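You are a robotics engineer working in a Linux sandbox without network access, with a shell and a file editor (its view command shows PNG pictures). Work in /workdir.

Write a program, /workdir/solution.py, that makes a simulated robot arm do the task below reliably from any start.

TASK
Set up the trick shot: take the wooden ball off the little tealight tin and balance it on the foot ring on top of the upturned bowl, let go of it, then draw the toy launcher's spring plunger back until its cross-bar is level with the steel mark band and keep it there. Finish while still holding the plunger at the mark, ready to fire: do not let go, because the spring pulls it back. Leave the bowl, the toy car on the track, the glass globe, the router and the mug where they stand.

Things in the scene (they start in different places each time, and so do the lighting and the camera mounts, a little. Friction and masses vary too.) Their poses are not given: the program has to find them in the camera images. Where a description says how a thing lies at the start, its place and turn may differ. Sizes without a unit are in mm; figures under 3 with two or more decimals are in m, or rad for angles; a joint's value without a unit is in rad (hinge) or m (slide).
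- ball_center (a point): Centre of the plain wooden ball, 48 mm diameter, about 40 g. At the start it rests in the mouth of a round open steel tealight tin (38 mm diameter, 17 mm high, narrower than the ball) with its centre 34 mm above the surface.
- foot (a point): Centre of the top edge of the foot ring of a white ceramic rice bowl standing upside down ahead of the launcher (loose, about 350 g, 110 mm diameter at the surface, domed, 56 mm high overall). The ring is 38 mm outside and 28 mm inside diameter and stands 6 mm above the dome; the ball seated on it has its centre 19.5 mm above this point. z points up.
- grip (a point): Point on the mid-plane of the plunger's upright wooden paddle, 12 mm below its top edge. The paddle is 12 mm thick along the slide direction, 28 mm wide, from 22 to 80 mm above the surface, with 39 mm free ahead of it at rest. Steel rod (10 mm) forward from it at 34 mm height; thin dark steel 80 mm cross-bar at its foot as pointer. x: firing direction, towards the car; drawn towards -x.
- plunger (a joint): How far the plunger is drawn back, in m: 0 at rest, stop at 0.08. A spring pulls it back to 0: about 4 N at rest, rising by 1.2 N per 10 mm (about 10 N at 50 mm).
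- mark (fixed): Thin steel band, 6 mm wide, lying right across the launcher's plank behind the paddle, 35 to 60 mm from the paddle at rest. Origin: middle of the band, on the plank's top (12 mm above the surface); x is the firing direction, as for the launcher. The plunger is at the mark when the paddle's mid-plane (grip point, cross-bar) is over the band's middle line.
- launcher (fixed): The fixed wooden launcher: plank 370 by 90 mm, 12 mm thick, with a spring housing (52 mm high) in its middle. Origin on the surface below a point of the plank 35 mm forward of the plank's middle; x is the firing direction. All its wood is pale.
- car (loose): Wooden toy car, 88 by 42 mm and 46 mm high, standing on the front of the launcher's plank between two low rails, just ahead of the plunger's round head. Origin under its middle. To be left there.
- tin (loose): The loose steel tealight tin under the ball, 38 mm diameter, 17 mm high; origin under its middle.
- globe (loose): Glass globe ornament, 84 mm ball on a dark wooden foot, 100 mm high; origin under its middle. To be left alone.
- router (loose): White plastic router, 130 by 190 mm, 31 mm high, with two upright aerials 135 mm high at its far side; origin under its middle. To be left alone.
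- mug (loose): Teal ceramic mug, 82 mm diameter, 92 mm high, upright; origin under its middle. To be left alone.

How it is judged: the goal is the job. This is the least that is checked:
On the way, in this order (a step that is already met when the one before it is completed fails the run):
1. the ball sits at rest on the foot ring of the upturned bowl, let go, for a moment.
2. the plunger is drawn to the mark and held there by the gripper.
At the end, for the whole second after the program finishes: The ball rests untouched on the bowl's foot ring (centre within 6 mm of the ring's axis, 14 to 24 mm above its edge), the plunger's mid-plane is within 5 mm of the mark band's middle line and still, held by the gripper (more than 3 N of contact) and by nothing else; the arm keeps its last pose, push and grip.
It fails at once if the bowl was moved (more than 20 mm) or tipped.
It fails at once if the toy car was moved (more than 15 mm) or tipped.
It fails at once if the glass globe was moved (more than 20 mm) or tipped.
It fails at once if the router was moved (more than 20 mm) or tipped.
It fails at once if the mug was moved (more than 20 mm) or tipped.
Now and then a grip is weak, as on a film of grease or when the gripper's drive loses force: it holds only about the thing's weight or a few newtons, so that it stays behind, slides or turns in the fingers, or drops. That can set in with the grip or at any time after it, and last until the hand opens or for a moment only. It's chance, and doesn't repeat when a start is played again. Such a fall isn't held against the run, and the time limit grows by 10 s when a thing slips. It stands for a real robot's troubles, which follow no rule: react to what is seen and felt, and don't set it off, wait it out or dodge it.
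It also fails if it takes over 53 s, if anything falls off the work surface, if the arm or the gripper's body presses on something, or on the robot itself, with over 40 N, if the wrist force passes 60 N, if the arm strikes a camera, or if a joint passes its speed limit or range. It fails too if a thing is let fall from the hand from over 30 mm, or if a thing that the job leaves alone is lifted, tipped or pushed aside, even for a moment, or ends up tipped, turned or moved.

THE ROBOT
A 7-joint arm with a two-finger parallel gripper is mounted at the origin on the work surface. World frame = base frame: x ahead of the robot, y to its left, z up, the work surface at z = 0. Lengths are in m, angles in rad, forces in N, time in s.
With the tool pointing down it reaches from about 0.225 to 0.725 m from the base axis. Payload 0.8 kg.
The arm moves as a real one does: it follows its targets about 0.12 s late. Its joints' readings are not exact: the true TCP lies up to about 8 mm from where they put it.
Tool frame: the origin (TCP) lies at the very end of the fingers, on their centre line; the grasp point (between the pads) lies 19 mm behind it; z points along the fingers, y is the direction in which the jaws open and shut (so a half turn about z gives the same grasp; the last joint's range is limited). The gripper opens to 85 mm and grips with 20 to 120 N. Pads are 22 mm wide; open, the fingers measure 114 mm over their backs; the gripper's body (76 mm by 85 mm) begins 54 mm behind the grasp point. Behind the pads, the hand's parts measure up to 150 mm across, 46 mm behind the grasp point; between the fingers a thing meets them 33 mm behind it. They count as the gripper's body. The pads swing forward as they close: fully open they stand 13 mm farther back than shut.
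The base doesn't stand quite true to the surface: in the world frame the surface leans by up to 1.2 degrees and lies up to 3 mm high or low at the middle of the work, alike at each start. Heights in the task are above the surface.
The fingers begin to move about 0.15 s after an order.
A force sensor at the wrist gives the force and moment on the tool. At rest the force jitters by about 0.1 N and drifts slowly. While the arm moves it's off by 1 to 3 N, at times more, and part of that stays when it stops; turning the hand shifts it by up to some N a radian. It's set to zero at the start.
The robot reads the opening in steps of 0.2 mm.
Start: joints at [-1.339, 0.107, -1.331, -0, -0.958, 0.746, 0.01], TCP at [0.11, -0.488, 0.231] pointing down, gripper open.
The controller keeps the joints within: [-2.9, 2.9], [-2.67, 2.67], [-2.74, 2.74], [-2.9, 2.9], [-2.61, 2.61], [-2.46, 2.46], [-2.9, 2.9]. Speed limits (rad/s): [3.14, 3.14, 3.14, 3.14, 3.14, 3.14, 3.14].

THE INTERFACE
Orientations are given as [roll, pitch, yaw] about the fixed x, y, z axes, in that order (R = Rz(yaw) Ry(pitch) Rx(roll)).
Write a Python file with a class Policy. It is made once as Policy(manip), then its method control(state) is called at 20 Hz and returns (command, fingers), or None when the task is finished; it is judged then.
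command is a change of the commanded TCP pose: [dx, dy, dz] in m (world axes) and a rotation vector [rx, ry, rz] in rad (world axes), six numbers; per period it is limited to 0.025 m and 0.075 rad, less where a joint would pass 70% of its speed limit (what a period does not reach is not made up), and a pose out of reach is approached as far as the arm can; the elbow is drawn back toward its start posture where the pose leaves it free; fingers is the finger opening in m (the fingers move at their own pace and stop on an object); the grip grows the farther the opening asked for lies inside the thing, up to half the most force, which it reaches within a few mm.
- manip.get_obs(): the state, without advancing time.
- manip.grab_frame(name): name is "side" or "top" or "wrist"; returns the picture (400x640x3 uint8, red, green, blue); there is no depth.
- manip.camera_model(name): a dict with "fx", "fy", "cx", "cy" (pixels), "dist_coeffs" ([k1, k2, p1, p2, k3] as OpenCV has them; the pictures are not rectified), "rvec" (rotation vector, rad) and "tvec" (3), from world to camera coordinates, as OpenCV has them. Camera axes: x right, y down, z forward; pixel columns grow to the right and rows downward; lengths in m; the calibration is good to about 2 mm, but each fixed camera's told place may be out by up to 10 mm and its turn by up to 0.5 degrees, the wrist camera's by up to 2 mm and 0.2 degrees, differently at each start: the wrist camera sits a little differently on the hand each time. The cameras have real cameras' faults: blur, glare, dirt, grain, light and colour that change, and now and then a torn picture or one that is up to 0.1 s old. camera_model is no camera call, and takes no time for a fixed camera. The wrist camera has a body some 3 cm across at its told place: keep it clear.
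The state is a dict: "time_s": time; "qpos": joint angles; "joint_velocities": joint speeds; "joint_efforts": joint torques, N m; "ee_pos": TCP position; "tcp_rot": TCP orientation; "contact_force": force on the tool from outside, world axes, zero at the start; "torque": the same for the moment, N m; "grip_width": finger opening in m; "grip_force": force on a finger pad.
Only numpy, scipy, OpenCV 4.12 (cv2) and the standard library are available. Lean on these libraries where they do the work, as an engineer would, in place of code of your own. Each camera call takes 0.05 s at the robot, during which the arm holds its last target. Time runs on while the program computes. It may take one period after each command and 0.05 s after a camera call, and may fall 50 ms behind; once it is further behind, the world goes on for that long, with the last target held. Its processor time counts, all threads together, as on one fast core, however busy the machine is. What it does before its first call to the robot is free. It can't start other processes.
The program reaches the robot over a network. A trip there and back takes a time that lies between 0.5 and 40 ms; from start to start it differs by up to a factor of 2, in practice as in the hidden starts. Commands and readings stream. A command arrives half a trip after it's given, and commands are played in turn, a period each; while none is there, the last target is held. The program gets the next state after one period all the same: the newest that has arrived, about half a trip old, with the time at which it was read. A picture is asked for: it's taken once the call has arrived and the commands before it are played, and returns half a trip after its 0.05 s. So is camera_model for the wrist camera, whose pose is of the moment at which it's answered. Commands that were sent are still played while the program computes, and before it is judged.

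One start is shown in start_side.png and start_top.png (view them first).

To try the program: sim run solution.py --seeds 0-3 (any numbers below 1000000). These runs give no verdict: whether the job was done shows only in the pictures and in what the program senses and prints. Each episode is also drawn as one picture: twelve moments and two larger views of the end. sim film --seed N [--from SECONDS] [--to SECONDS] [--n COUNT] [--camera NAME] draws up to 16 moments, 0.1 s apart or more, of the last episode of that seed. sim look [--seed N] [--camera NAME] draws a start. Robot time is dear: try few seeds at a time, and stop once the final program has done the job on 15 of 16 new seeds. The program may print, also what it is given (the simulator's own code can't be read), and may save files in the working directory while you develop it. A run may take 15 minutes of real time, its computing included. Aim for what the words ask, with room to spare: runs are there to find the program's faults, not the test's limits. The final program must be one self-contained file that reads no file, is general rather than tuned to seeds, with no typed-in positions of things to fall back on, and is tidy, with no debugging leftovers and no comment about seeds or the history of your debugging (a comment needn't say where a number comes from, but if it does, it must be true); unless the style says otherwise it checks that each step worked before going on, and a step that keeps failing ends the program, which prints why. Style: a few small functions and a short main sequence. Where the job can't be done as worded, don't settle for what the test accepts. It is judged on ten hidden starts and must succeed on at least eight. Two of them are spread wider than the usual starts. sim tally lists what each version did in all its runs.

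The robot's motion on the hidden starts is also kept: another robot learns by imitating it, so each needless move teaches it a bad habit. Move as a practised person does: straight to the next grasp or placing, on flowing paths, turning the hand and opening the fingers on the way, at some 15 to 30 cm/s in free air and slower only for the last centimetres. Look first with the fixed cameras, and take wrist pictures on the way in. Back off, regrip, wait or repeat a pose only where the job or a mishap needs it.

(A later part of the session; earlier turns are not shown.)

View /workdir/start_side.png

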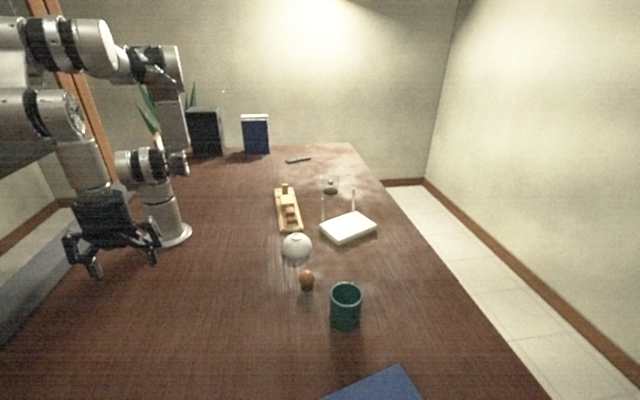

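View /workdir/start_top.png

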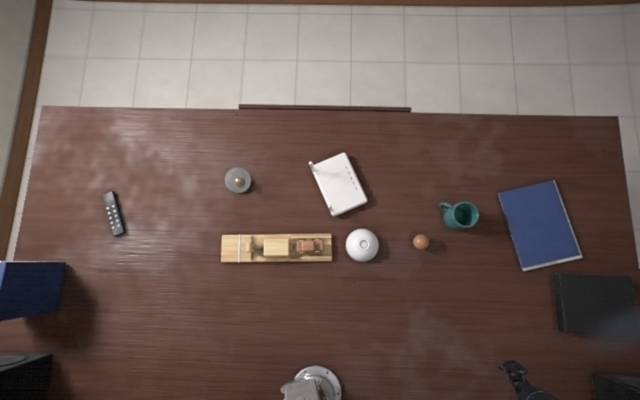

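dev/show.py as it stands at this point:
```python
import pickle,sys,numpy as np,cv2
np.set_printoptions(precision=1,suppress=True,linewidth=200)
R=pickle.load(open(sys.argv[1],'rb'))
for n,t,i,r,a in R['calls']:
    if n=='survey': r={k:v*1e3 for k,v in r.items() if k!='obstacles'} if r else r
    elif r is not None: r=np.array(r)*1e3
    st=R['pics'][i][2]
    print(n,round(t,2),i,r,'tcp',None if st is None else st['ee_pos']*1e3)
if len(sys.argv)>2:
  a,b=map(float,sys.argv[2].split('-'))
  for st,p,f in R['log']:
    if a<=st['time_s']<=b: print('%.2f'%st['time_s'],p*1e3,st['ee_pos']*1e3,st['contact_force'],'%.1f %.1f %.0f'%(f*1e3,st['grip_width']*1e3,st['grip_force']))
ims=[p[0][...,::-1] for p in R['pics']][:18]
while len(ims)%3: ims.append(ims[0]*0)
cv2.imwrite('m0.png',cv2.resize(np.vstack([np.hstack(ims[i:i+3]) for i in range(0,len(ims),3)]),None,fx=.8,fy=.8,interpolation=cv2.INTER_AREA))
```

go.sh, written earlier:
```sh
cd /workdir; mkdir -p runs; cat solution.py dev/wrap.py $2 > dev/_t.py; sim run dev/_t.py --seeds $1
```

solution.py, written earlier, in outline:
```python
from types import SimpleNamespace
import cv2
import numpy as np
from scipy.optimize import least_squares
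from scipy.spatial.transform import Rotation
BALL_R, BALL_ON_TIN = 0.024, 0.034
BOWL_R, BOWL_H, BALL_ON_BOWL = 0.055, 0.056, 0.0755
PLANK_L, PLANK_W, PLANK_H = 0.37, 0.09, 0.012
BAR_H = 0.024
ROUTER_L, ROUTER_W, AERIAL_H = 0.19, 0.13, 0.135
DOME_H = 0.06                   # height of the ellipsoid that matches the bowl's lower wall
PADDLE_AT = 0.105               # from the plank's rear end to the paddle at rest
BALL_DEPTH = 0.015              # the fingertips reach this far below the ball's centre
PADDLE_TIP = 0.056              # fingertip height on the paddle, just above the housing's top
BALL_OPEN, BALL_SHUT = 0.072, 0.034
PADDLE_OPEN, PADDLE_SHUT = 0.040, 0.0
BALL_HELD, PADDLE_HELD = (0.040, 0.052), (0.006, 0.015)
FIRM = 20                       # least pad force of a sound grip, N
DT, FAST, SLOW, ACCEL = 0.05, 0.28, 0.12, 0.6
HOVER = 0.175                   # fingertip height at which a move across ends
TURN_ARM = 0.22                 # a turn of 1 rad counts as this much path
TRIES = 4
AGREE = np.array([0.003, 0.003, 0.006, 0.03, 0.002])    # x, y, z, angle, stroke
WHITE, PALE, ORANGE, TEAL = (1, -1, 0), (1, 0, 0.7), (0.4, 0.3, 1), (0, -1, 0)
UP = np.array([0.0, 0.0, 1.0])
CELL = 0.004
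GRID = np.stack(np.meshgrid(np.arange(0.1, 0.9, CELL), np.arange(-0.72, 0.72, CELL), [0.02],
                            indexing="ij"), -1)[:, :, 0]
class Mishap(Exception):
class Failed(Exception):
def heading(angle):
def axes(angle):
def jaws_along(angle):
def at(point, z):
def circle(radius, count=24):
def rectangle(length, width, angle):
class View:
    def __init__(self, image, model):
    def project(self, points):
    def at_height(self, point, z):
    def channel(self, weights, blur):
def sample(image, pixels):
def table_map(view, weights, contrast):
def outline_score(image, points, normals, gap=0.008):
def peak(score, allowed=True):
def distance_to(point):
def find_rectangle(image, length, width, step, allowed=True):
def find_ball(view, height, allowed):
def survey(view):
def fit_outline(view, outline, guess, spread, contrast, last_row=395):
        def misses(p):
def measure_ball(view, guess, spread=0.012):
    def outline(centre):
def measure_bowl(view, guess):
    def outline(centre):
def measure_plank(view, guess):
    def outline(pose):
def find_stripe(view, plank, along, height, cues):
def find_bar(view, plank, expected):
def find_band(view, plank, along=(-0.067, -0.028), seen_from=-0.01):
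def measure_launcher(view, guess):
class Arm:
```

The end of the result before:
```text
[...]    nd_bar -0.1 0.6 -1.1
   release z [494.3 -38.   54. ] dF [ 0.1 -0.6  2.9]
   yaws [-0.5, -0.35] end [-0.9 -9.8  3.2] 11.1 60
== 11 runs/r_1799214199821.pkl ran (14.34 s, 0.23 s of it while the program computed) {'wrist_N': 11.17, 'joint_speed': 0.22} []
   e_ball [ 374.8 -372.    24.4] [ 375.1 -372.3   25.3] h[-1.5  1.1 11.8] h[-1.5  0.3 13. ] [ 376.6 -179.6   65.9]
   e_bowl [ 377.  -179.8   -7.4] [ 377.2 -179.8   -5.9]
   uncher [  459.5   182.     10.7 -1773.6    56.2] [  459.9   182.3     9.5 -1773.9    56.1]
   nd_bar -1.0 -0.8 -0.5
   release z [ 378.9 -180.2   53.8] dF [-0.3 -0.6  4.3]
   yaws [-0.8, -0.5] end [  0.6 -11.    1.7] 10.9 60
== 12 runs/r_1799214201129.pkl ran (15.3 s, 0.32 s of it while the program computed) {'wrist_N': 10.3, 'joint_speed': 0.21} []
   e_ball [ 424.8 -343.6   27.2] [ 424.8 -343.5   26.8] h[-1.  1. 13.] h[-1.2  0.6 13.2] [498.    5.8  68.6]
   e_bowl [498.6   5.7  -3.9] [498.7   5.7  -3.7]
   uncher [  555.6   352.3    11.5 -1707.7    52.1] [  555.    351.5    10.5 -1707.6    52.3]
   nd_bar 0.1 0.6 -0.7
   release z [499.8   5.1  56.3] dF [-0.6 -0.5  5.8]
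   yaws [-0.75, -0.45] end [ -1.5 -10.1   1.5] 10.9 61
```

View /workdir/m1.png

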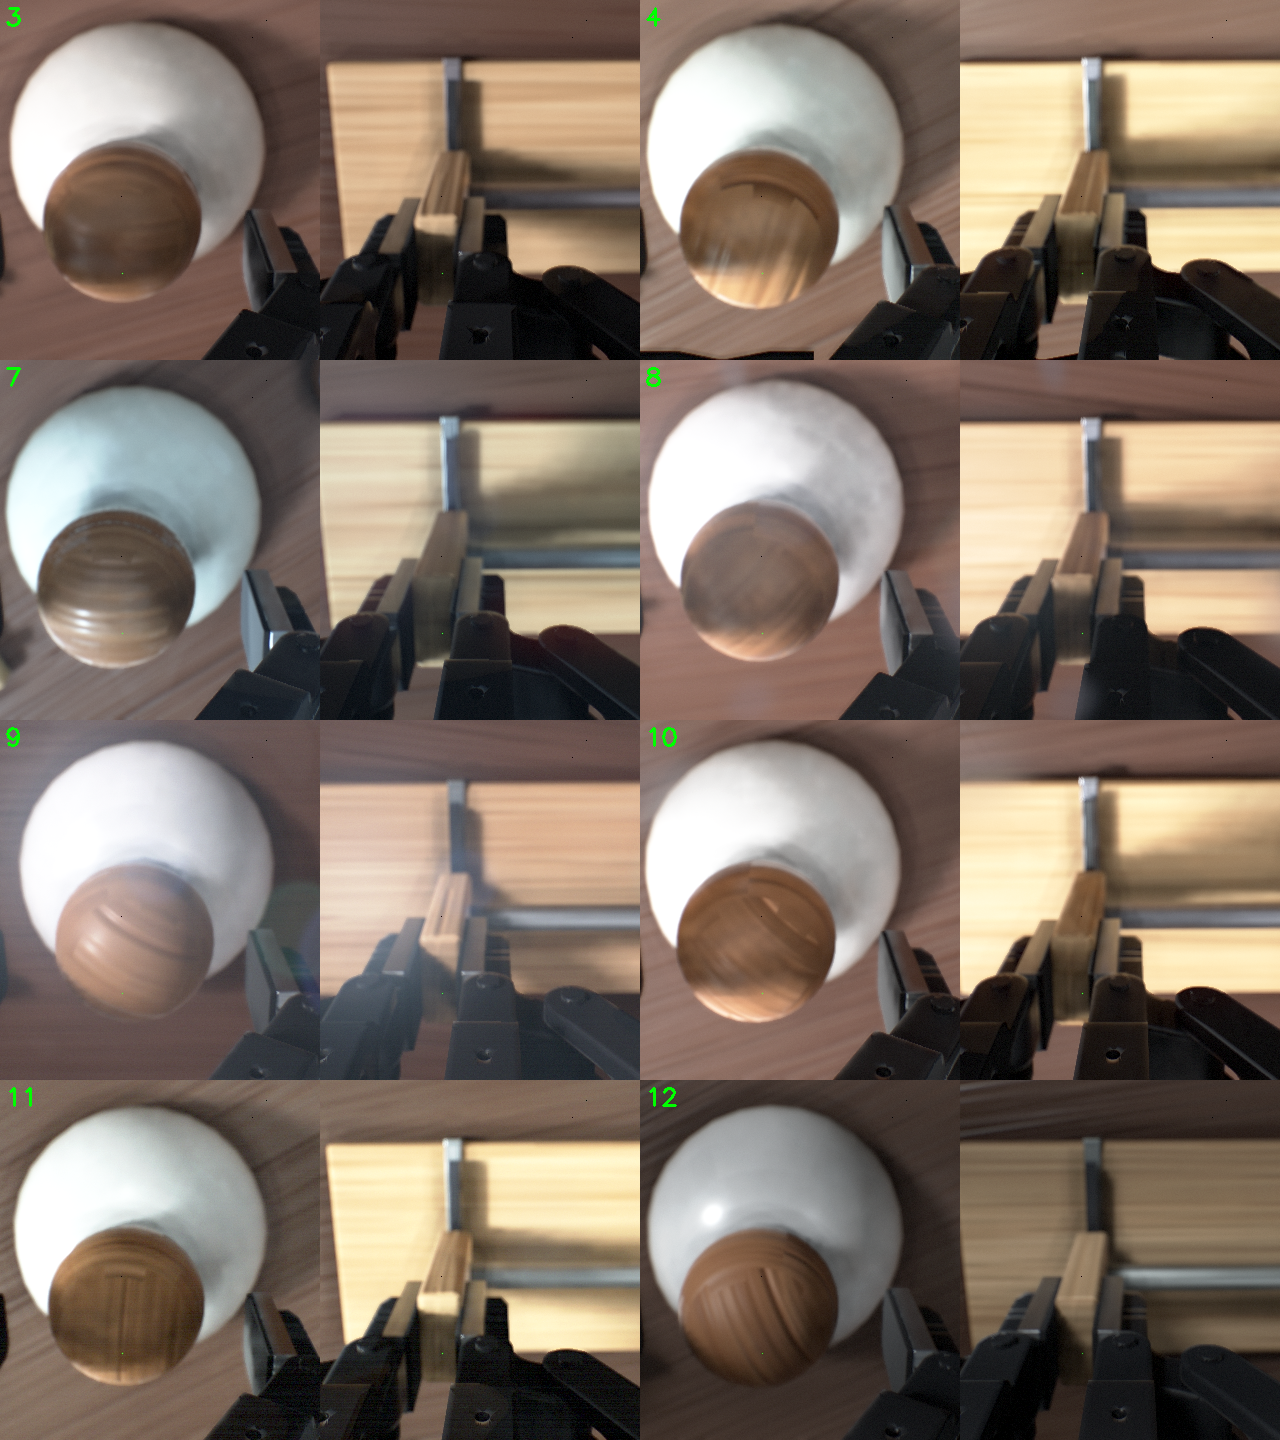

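```bash
cd /workdir; mk(){ cat > dev/inj_$1.py <<E
def _inject(s,st,r):
    a=s.arm
    if r is None: return r
    if not hasattr(s,'k') and a.grip_range and ($2): s.k=$3
    if getattr(s,'k',0)>0:
        s.k-=1; return r[0],max(r[1],$4)
    return r
E
}
mk a "a.grip_range==BALL_HELD" 12 0.0505
mk b "a.grip_range==BALL_HELD and st['ee_pos'][2]>0.12" 8 0.0505
mk c "a.grip_range==BALL_HELD and st['ee_pos'][2]>0.14 and a.velocity[2]<-0.05" 8 0.0505
mk d "a.grip_range==PADDLE_HELD and a.velocity[1]>0.03 and a.velocity[1]<0.05 and st['contact_force'][1]<-3" 8 0.035
(sh dev/go.sh 13 dev/inj_a.py; sh dev/go.sh 14,15 dev/inj_b.py;  sh dev/go.sh 16 dev/inj_c.py; sh dev/go.sh 17 dev/inj_d.py) > o.txt; python dev/summ.py o.txt; grep drawn o.txt
```

View /workdir/m1.png

```text
== 13 runs/r_1799214247271.pkl ran (19.94 s, 0.27 s of it while the program computed) {'wrist_N': 11.24, 'joint_speed': 0.28} ['Trying again: the grip slipped']
   e_ball [ 509.3 -349.2   24.2] [ 508.8 -349.4   25.8] None None [ 506.6 -351.    25.6] [ 506.6 -351.    26. ] h[ 0.5 -1.  15.8] h[-0.  -1.5 15. ] [476.2 -68.4  69.1]
   e_bowl [476.6 -68.9  -3.3] [476.2 -69.1  -4.1]
   uncher [  517.8   278.1    10.  -1669.3    59.2] [  517.4   277.8    11.1 -1672.8    59.1]
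   nd_bar 0.5 0.4 -0.6
   release z [ 508.3 -329.7  159.1] dF [ 0.1 -0.7  1.3]
   release z [475.6 -67.5  51.5] dF [-0.3  0.   0.5]
   yaws [-0.8, -0.45, -0.45, -0.3] end [ -0.2 -11.7  -0.8] 10.9 61
== 14 runs/r_1799214274773.pkl ran (20.22 s, 0.24 s of it while the program computed) {'wrist_N': 9.61, 'joint_speed': 0.32} ['Trying again: the grip slipped']
   e_ball [ 365.2 -364.4   25.9] [ 365.3 -364.4   25.9] None None [ 413.2 -257.8   16.2] [ 413.5 -258.    16.6] h[ 0.  -0.  13.9] h[-0.8 -0.8 12.9] [539.1 -12.7  68.5]
   e_bowl [540.1 -13.1  -5.3] [539.5 -13.4  -5.8]
   uncher [  480.4   352.7     9.8 -1405.8    45.5] [  480.2   351.7     8.6 -1406.9    45.7]
   nd_bar 0.6 1.5 -0.7
   release z [ 439.5 -217.5  172.1] dF [ 2.1 -1.6 -0.3]
   release z [540.1 -12.8  55. ] dF [ 0.2 -1.9  3.3]
   yaws [-0.6, -0.35, -0.15, -0.35] end [ 2.6 -9.6  1.5] 10.9 61
== 15 runs/r_1799214275043.pkl ran (20.19 s, 0.24 s of it while the program computed) {'wrist_N': 10.49, 'joint_speed': 0.25} ['Trying again: the grip slipped']
   e_ball [ 451.8 -345.8   28.6] [ 451.3 -345.7   27.5] None None [ 465.6 -208.6   18.6] [ 465.7 -208.8   18.8] h[ 0.8  2.2 12. ] h[ 0.6  1.3 12.2] [455.8  57.4  69.8]
   e_bowl [455.   57.5  -4.8] [455.2  57.   -4.2]
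   uncher [  525.8   419.7    12.4 -1766.5    46.8] [  525.6   419.4    11.3 -1765.7    47. ]
   nd_bar 0.2 0.7 -0.2
   release z [ 457.  -169.2  168.5] dF [-0.3  0.4 -0.2]
   release z [454.9  55.7  56.4] dF [ 0.8 -0.8  7.6]
   yaws [-0.8, -0.5, -0.45, -0.35] end [-2.2 -9.7  3. ] 10.9 61
== 16 runs/r_1799214309838.pkl ran (23.09 s, 0.42 s of it while the program computed) {'wrist_N': 2.23, 'joint_speed': 0.22} ['Trying again: the grip slipped', 'Trying again: the wrist camera cannot make out the ball', 'Trying again: the wrist camera cannot make out the ball', 'Stopped: the wrist camera cannot make out the ball']
   e_ball [ 380.6 -283.1   22.2] [ 380.8 -283.6   25.7] None None None None None None None None None None None None None None None None None None None None None None None None None None None None None None
   e_bowl [ 479.7 -146.5   -6.8] [ 479.4 -146.6   -6.3]
   uncher 
   nd_bar 
   release z [ 482.  -148.8  112.1] dF [ 0.  -0.9  0.1]
   yaws [-0.7, -0.4, -0.25, -0.15, -0.1] end [-0.3  3.4 -0.1] 72.0 0
== 17 runs/r_1799214336305.pkl ran (17.36 s, 0.36 s of it while the program computed) {'wrist_N': 10.71, 'joint_speed': 0.23} ['Trying again: the grip slipped']
   e_ball [ 386.5 -195.6   25.5] [ 387.  -195.8   26.4] h[ 1.4  0.7 14.9] h[ 0.4  0.1 14.2] [ 481.9 -161.1   70.2]
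   e_bowl [ 482.5 -160.6   -6.8] [ 481.6 -161.    -6.7]
   uncher [  496.1   187.8    11.4 -1624.6    55.2] [  496.3   187.5    11.  -1623.5    55.2]
   nd_bar -0.1 0.2 -0.6 -0.7
   release z [ 481.6 -161.4   53.9] dF [0.1 0.3 4.5]
   yaws [0.3, 0.1] end [  0.3 -11.    0.7] 10.7 63
seed 13 drawn, picture: /workdir/pics/film_47_13.png
seed 14 drawn, picture: /workdir/pics/film_49_14.png
seed 15 drawn, picture: /workdir/pics/film_49_15.png
seed 16 drawn, picture: /workdir/pics/film_50_16.png
seed 17 drawn, picture: /workdir/pics/film_51_17.png
```

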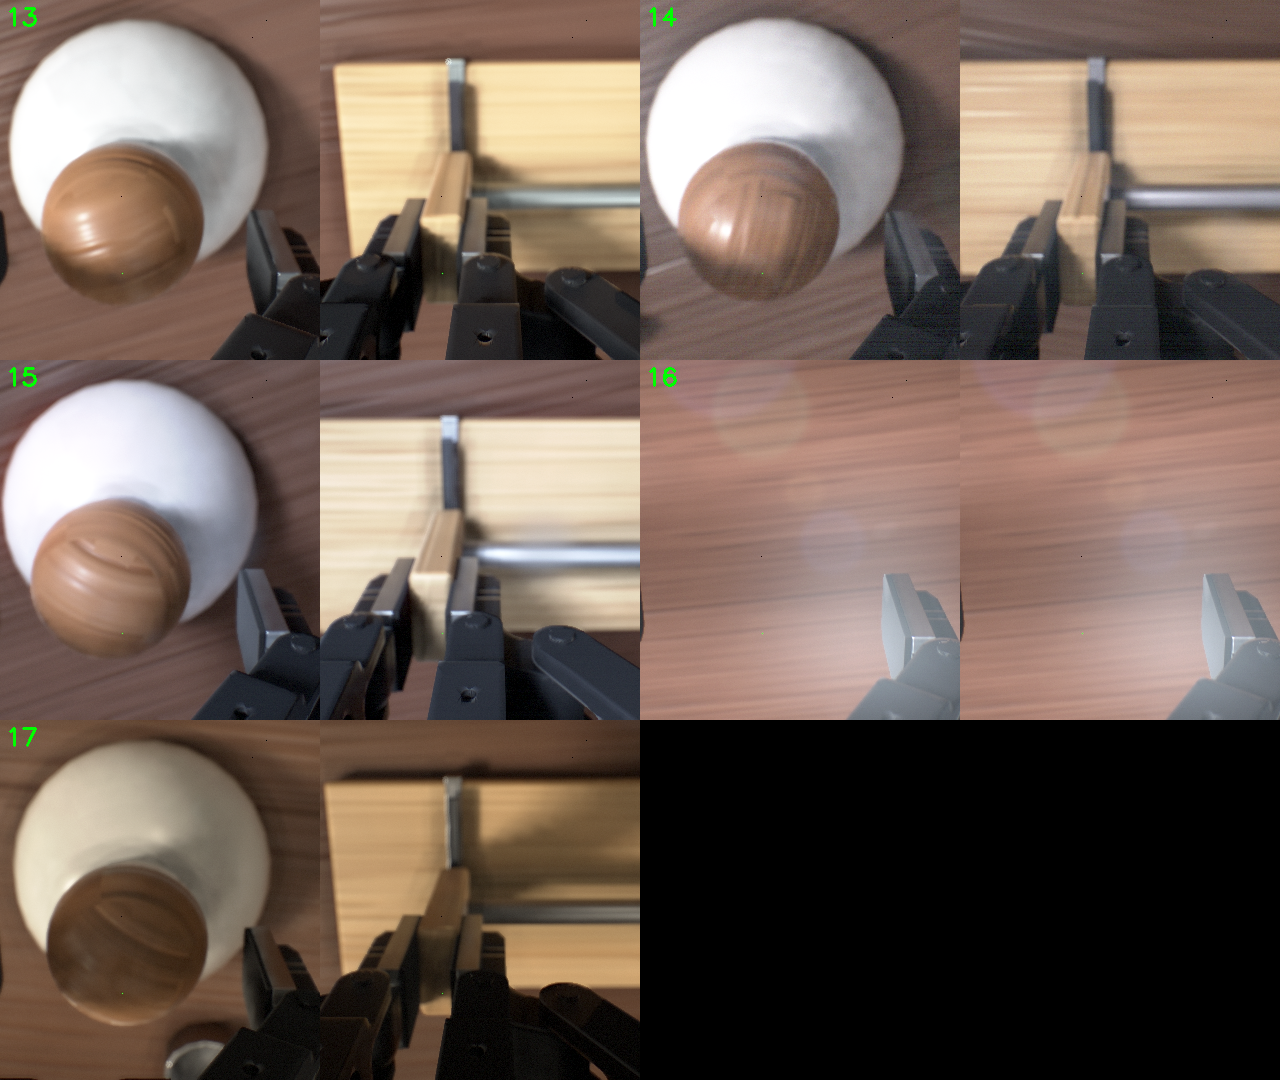

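```bash
cd /workdir; python dev/show.py runs/r_1799214309838.pkl | grep -v 'measure_ball.*None'
```

View /workdir/m0.png

View /workdir/pics/film_50_16.png

```text
find_ball 0 0 [ 383.7 -296.8   34. ] tcp None
survey 0 0 {'ball': array([ 383.7, -296.8,   34. ]), 'bowl': array([ 482.1, -154. ,    0. ]), 'launcher': array([  501.1,   200.9,    12. , -1623.2])} tcp None
choose_yaw 0 0 -699.9999999999989 tcp None
measure_ball 2.02 1 [ 380.6 -283.1   22.2] tcp [ 381.3 -300.8  160.6]
measure_ball 2.34 2 [ 380.8 -283.6   25.7] tcp [ 381.6 -294.   129. ]
choose_yaw 4.51 2 -399.9999999999986 tcp [ 381.6 -294.   129. ]
measure_bowl 5.56 3 [ 479.7 -146.5   -6.8] tcp [ 480.  -157.3  160.3]
measure_bowl 5.92 4 [ 479.4 -146.6   -6.3] tcp [ 480.6 -151.4  128.9]
find_ball 7.14 5 None tcp [ 479.3 -147.4  173.7]
find_ball 7.14 6 [ 435.3 -202.5   30. ] tcp [ 479.3 -147.4  173.7]
find_ball 7.51 7 None tcp [ 479.5 -147.8  174.1]
find_ball 7.51 8 [ 435.3 -202.5   30. ] tcp [ 479.5 -147.8  174.1]
choose_yaw 7.51 8 -249.99999999999844 tcp [ 479.5 -147.8  174.1]
find_ball 11.58 15 None tcp [ 434.4 -202.   173.9]
find_ball 11.58 16 [ 360.  -293.8   30. ] tcp [ 434.4 -202.   173.9]
find_ball 11.96 17 None tcp [ 434.7 -202.1  174.2]
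find_ball 11.96 18 [ 379.8 -301.7   30. ] tcp [ 434.7 -202.1  174.2]
find_ball 12.33 19 None tcp [ 434.7 -202.1  174.2]
find_ball 12.33 20 [ 360.  -293.8   30. ] tcp [ 434.7 -202.1  174.2]
find_ball 12.7 21 None tcp [ 434.8 -202.1  174.5]
find_ball 12.7 22 [ 379.8 -301.7   30. ] tcp [ 434.8 -202.1  174.5]
find_ball 13.07 23 None tcp [ 434.7 -202.   174.4]
find_ball 13.07 24 [ 356.  -289.8   30. ] tcp [ 434.7 -202.   174.4]
find_ball 13.43 25 None tcp [ 434.7 -201.9  174.4]
find_ball 13.43 26 [ 356.  -289.8   30. ] tcp [ 434.7 -201.9  174.4]
choose_yaw 13.43 26 -149.99999999999835 tcp [ 434.7 -201.9  174.4]
find_ball 17.74 33 None tcp [ 355.1 -289.2  173.9]
find_ball 17.74 34 [ 229.1 -436.6   30. ] tcp [ 355.1 -289.2  173.9]
find_ball 18.12 35 None tcp [ 355.3 -289.3  174.2]
find_ball 18.12 36 [ 229.1 -436.6   30. ] tcp [ 355.3 -289.3  174.2]
choose_yaw 18.12 36 -99.99999999999831 tcp [ 355.3 -289.3  174.2]
```

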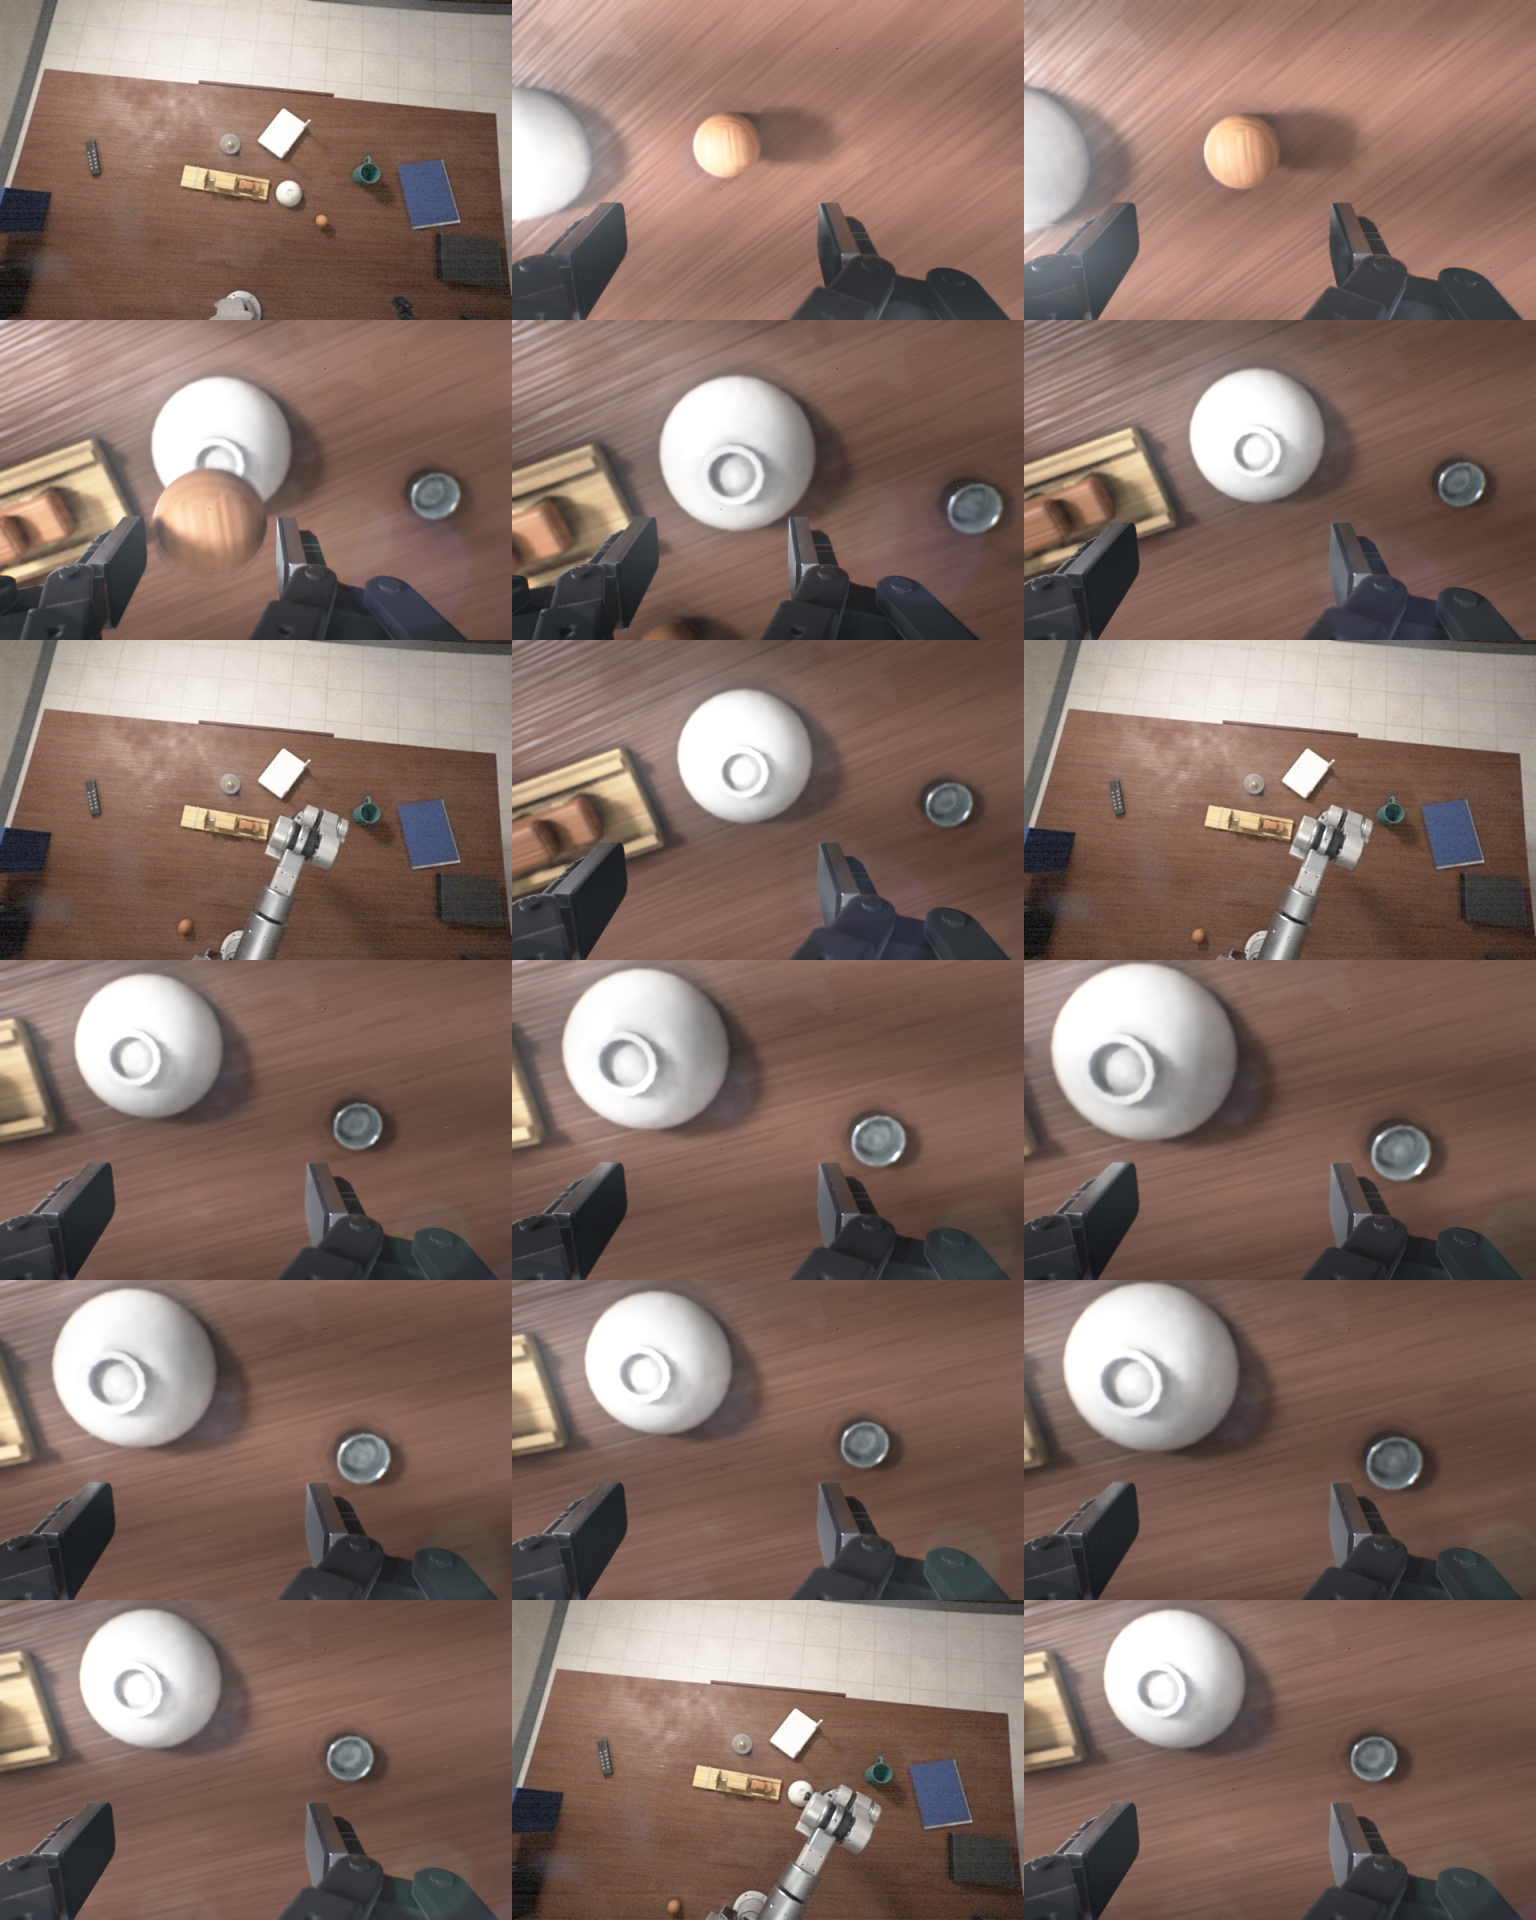

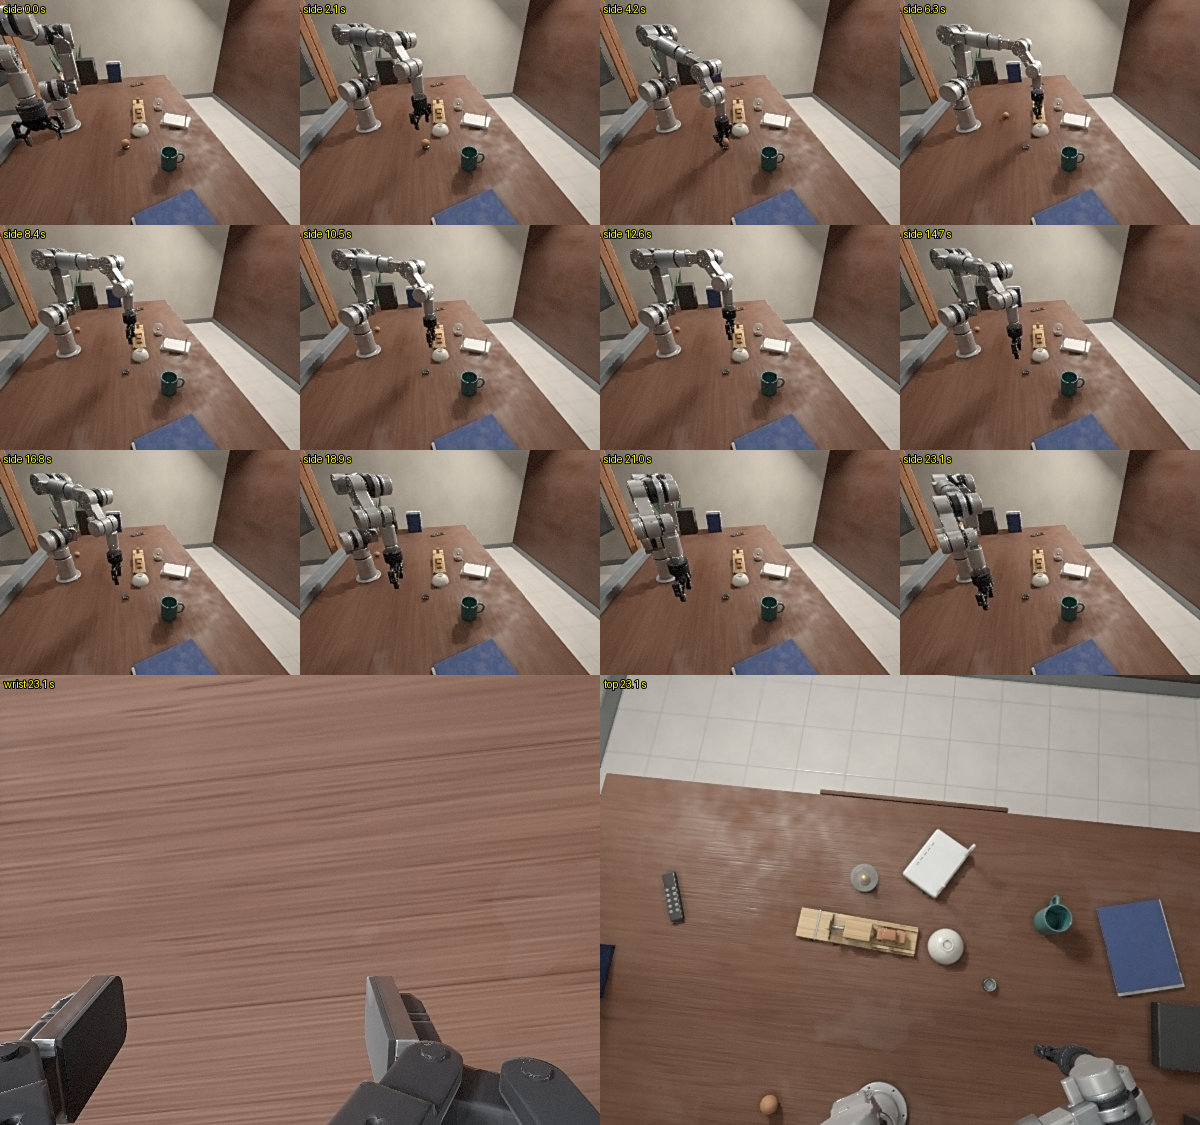

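```bash
cd /workdir; python dev/show.py runs/r_1799214247271.pkl 10.5-13 | grep -v '^[a-z]' | awk 'NR%2'; cat > dev/reach.py <<'E'
import numpy as np
class Policy:
    def __init__(s,m): s.g=s.run()
    def control(s,st): s.st=st; return next(s.g,None)
    def run(s):
        p=s.st['ee_pos'].copy()
        for g,n in [((.45,-.45,.175),25),((.51,-.51,.175),10),((.55,-.55,.175),10),((.55,-.55,.14),5),((.48,-.48,.14),10)]:
            d=(np.array(g)-p)/n;p=np.array(g)
            for i in range(n): yield np.r_[d,0,0,0],.085
            for i in range(6): yield np.zeros(6),.085
            e=s.st['ee_pos'];print(g,e.round(4),np.hypot(*e[:2]).round(3),s.st['tcp_rot'].round(3))
E
sim run dev/reach.py --seeds 7
cat > dev/t6.py <<'E'
import sys;sys.path.insert(0,'.')
from solution import *
import pickle,glob
def st(v,b):
    m=cv2.GaussianBlur(table_map(v,(0,1,1),1),(0,0),2.5);i=np.unravel_index(np.argmin(distance_to(v.at_height(b,.02))),m.shape)
    return round(float(m[i]),1),round(float(np.median(m)),1)
for f in sorted(glob.glob('data/p_*')):
    v=View(*pickle.load(open(f,'rb'))['top']);print(st(v,survey(v).ball),end=' ')
print()
R=pickle.load(open('runs/r_1799214309838.pkl','rb'))
for n,t,i,r,a in R['calls']:
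    if n=='find_ball' and r is not None: print(st(View(*R['pics'][i][:2]),r),end=' ')
E
python dev/t6.py
```

```text
10.50 [494.2 -69.4 168.6 -67. ] [496.2 -94.5 178.5] [ 1.1 -2.5  2. ] 34.0 46.6 23
10.60 [493.9 -61.7 156.4 -66.1] [496.2 -78.3 177.4] [ 1.3 -3.4  0.7] 34.0 46.6 23
10.70 [493.9 -61.  144.4 -66. ] [495.1 -66.4 168.5] [ 1.6 -1.4  1.5] 34.0 46.6 23
10.91 [489.4 -63.  133.7 -66. ] [490.9 -60.8 144.2] [ 1.1 -2.6 -0.8] 34.0 46.6 23
11.01 [484.6 -65.2 122.9 -66. ] [493.7 -61.5 141.1] [ 2.  -2.2  0.8] 34.0 46.6 23
11.11 [480.1 -67.3 112.9 -66. ] [486.5 -63.2 128.6] [ 0.8 -2.9 -0.4] 34.0 46.6 23
11.28 [479.1 -67.4 101.  -66. ] [478.5 -66.3 112.7] [ 1.2 -3.  -0. ] 34.0 46.6 23
11.38 [478.1 -67.6  89.  -66. ] [480.6 -67.  108.5] [ 2.5 -3.9  0.6] 34.0 46.6 23
11.47 [477.1 -67.7  77.  -66. ] [479.6 -67.1  97.8] [ 1.5 -3.  -0.1] 34.0 46.6 23
11.57 [476.2 -67.8  66.3 -66. ] [476.7 -67.   84.2] [ 1.3 -2.5 -0. ] 34.0 46.6 23
11.68 [475.7 -67.9  60.5 -66. ] [476.1 -67.2  72.4] [ 1.3 -3.8 -1.2] 34.0 46.6 23
11.78 [475.6 -67.9  58.3 -66. ] [474.4 -67.2  63.1] [ 0.9 -2.  -0.7] 34.0 46.6 23
11.88 [475.6 -67.9  56.3 -66. ] [474.5 -67.3  59. ] [ 1.5 -2.9 -0.9] 34.0 46.6 23
11.97 [475.6 -67.9  54.3 -66. ] [475.5 -67.4  57.5] [ 1.7 -3.3 -0.7] 34.0 46.6 23
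12.07 [475.6 -67.9  52.3 -66. ] [475.4 -67.4  55.4] [ 1.2 -3.1 -0.5] 34.0 46.6 23
12.18 [475.6 -67.9  50.3 -66. ] [475.6 -67.5  53.4] [ 2.  -2.7  1. ] 34.0 46.6 23
12.28 [475.6 -67.9  52.8 -66. ] [475.9 -67.5  52.1] [ 1.2 -3.   2.4] 72.0 46.6 23
12.38 [475.6 -67.9  52.8 -66. ] [475.6 -67.5  51.5] [ 1.4 -3.1  0.3] 72.0 46.6 23
12.47 [475.6 -67.9  52.8 -66. ] [475.3 -67.4  51.3] [ 1.7 -2.6  0.4] 72.0 51.5 0
12.57 [475.6 -67.9  55.  -66. ] [475.  -67.4  51.4] [ 1.8 -2.9  0.1] 72.0 65.7 0
12.68 [475.6 -67.9  65.5 -66. ] [474.5 -67.3  51.5] [ 2.  -3.  -0.2] 72.0 72.0 0
12.78 [475.6 -67.9  75.9 -66. ] [471.1 -66.8  55.1] [ 1.  -1.9 -1.4] 72.0 72.0 0
12.94 [475.6 -67.9  91.7 -66. ] [477.  -67.6  74.8] [ 2.5 -2.4  2. ] 72.0 72.0 0
seed 7: ran (5.81 s)
  peaks (forces smoothed over 0.04 s; joint_speed as a share of its limit): {'wrist_N': 2.75, 'joint_speed': 0.51}
  printed:
    (0.45, -0.45, 0.175) [ 0.4488 -0.4516  0.1749] 0.637 [ 3.141e+00  2.000e-03 -1.350e+00]
    (0.51, -0.51, 0.175) [ 0.5093 -0.5111  0.1744] 0.722 [ 3.141e+00  2.000e-03 -1.350e+00]
    (0.55, -0.55, 0.175) [ 0.5496 -0.5512  0.1742] 0.778 [ 3.142  0.    -1.349]
    (0.55, -0.55, 0.14) [ 0.5497 -0.5517  0.1418] 0.779 [-3.140e+00 -2.000e-03 -1.349e+00]
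    (0.48, -0.48, 0.14) [ 0.4799 -0.4827  0.143 ] 0.681 [-3.139e+00 -3.000e-03 -1.350e+00]
seed 7 drawn, picture: /workdir/pics/film_52_7.png
1 run
(19.6, 5.0) (28.3, 11.8) (30.4, 15.4) (22.6, 13.4) (27.3, 14.5) (17.0, 7.2) (38.4, 20.0) (30.3, 21.6) (25.8, 18.9) (26.9, 21.7) (37.0, 18.7) (21.3, 4.5) (16.1, 8.5) (37.7, 18.8) (18.6, 7.4) (31.0, 18.6) (43.3, 25.6) (22.9, 14.2) (28.4, 20.8) (32.7, 14.9) (24.5, 7.6) (39.8, 25.4) (26.8, 18.4) (31.2, 18.2) 
(43.4, 25.5) (0.0, 24.6) (-0.2, 24.5) (-0.2, 24.4) (-0.2, 24.5) (0.1, 24.3) (-0.4, 24.3) (0.3, 24.4) (-0.1, 24.3) (-0.3, 24.9) (-0.5, 24.9)
```

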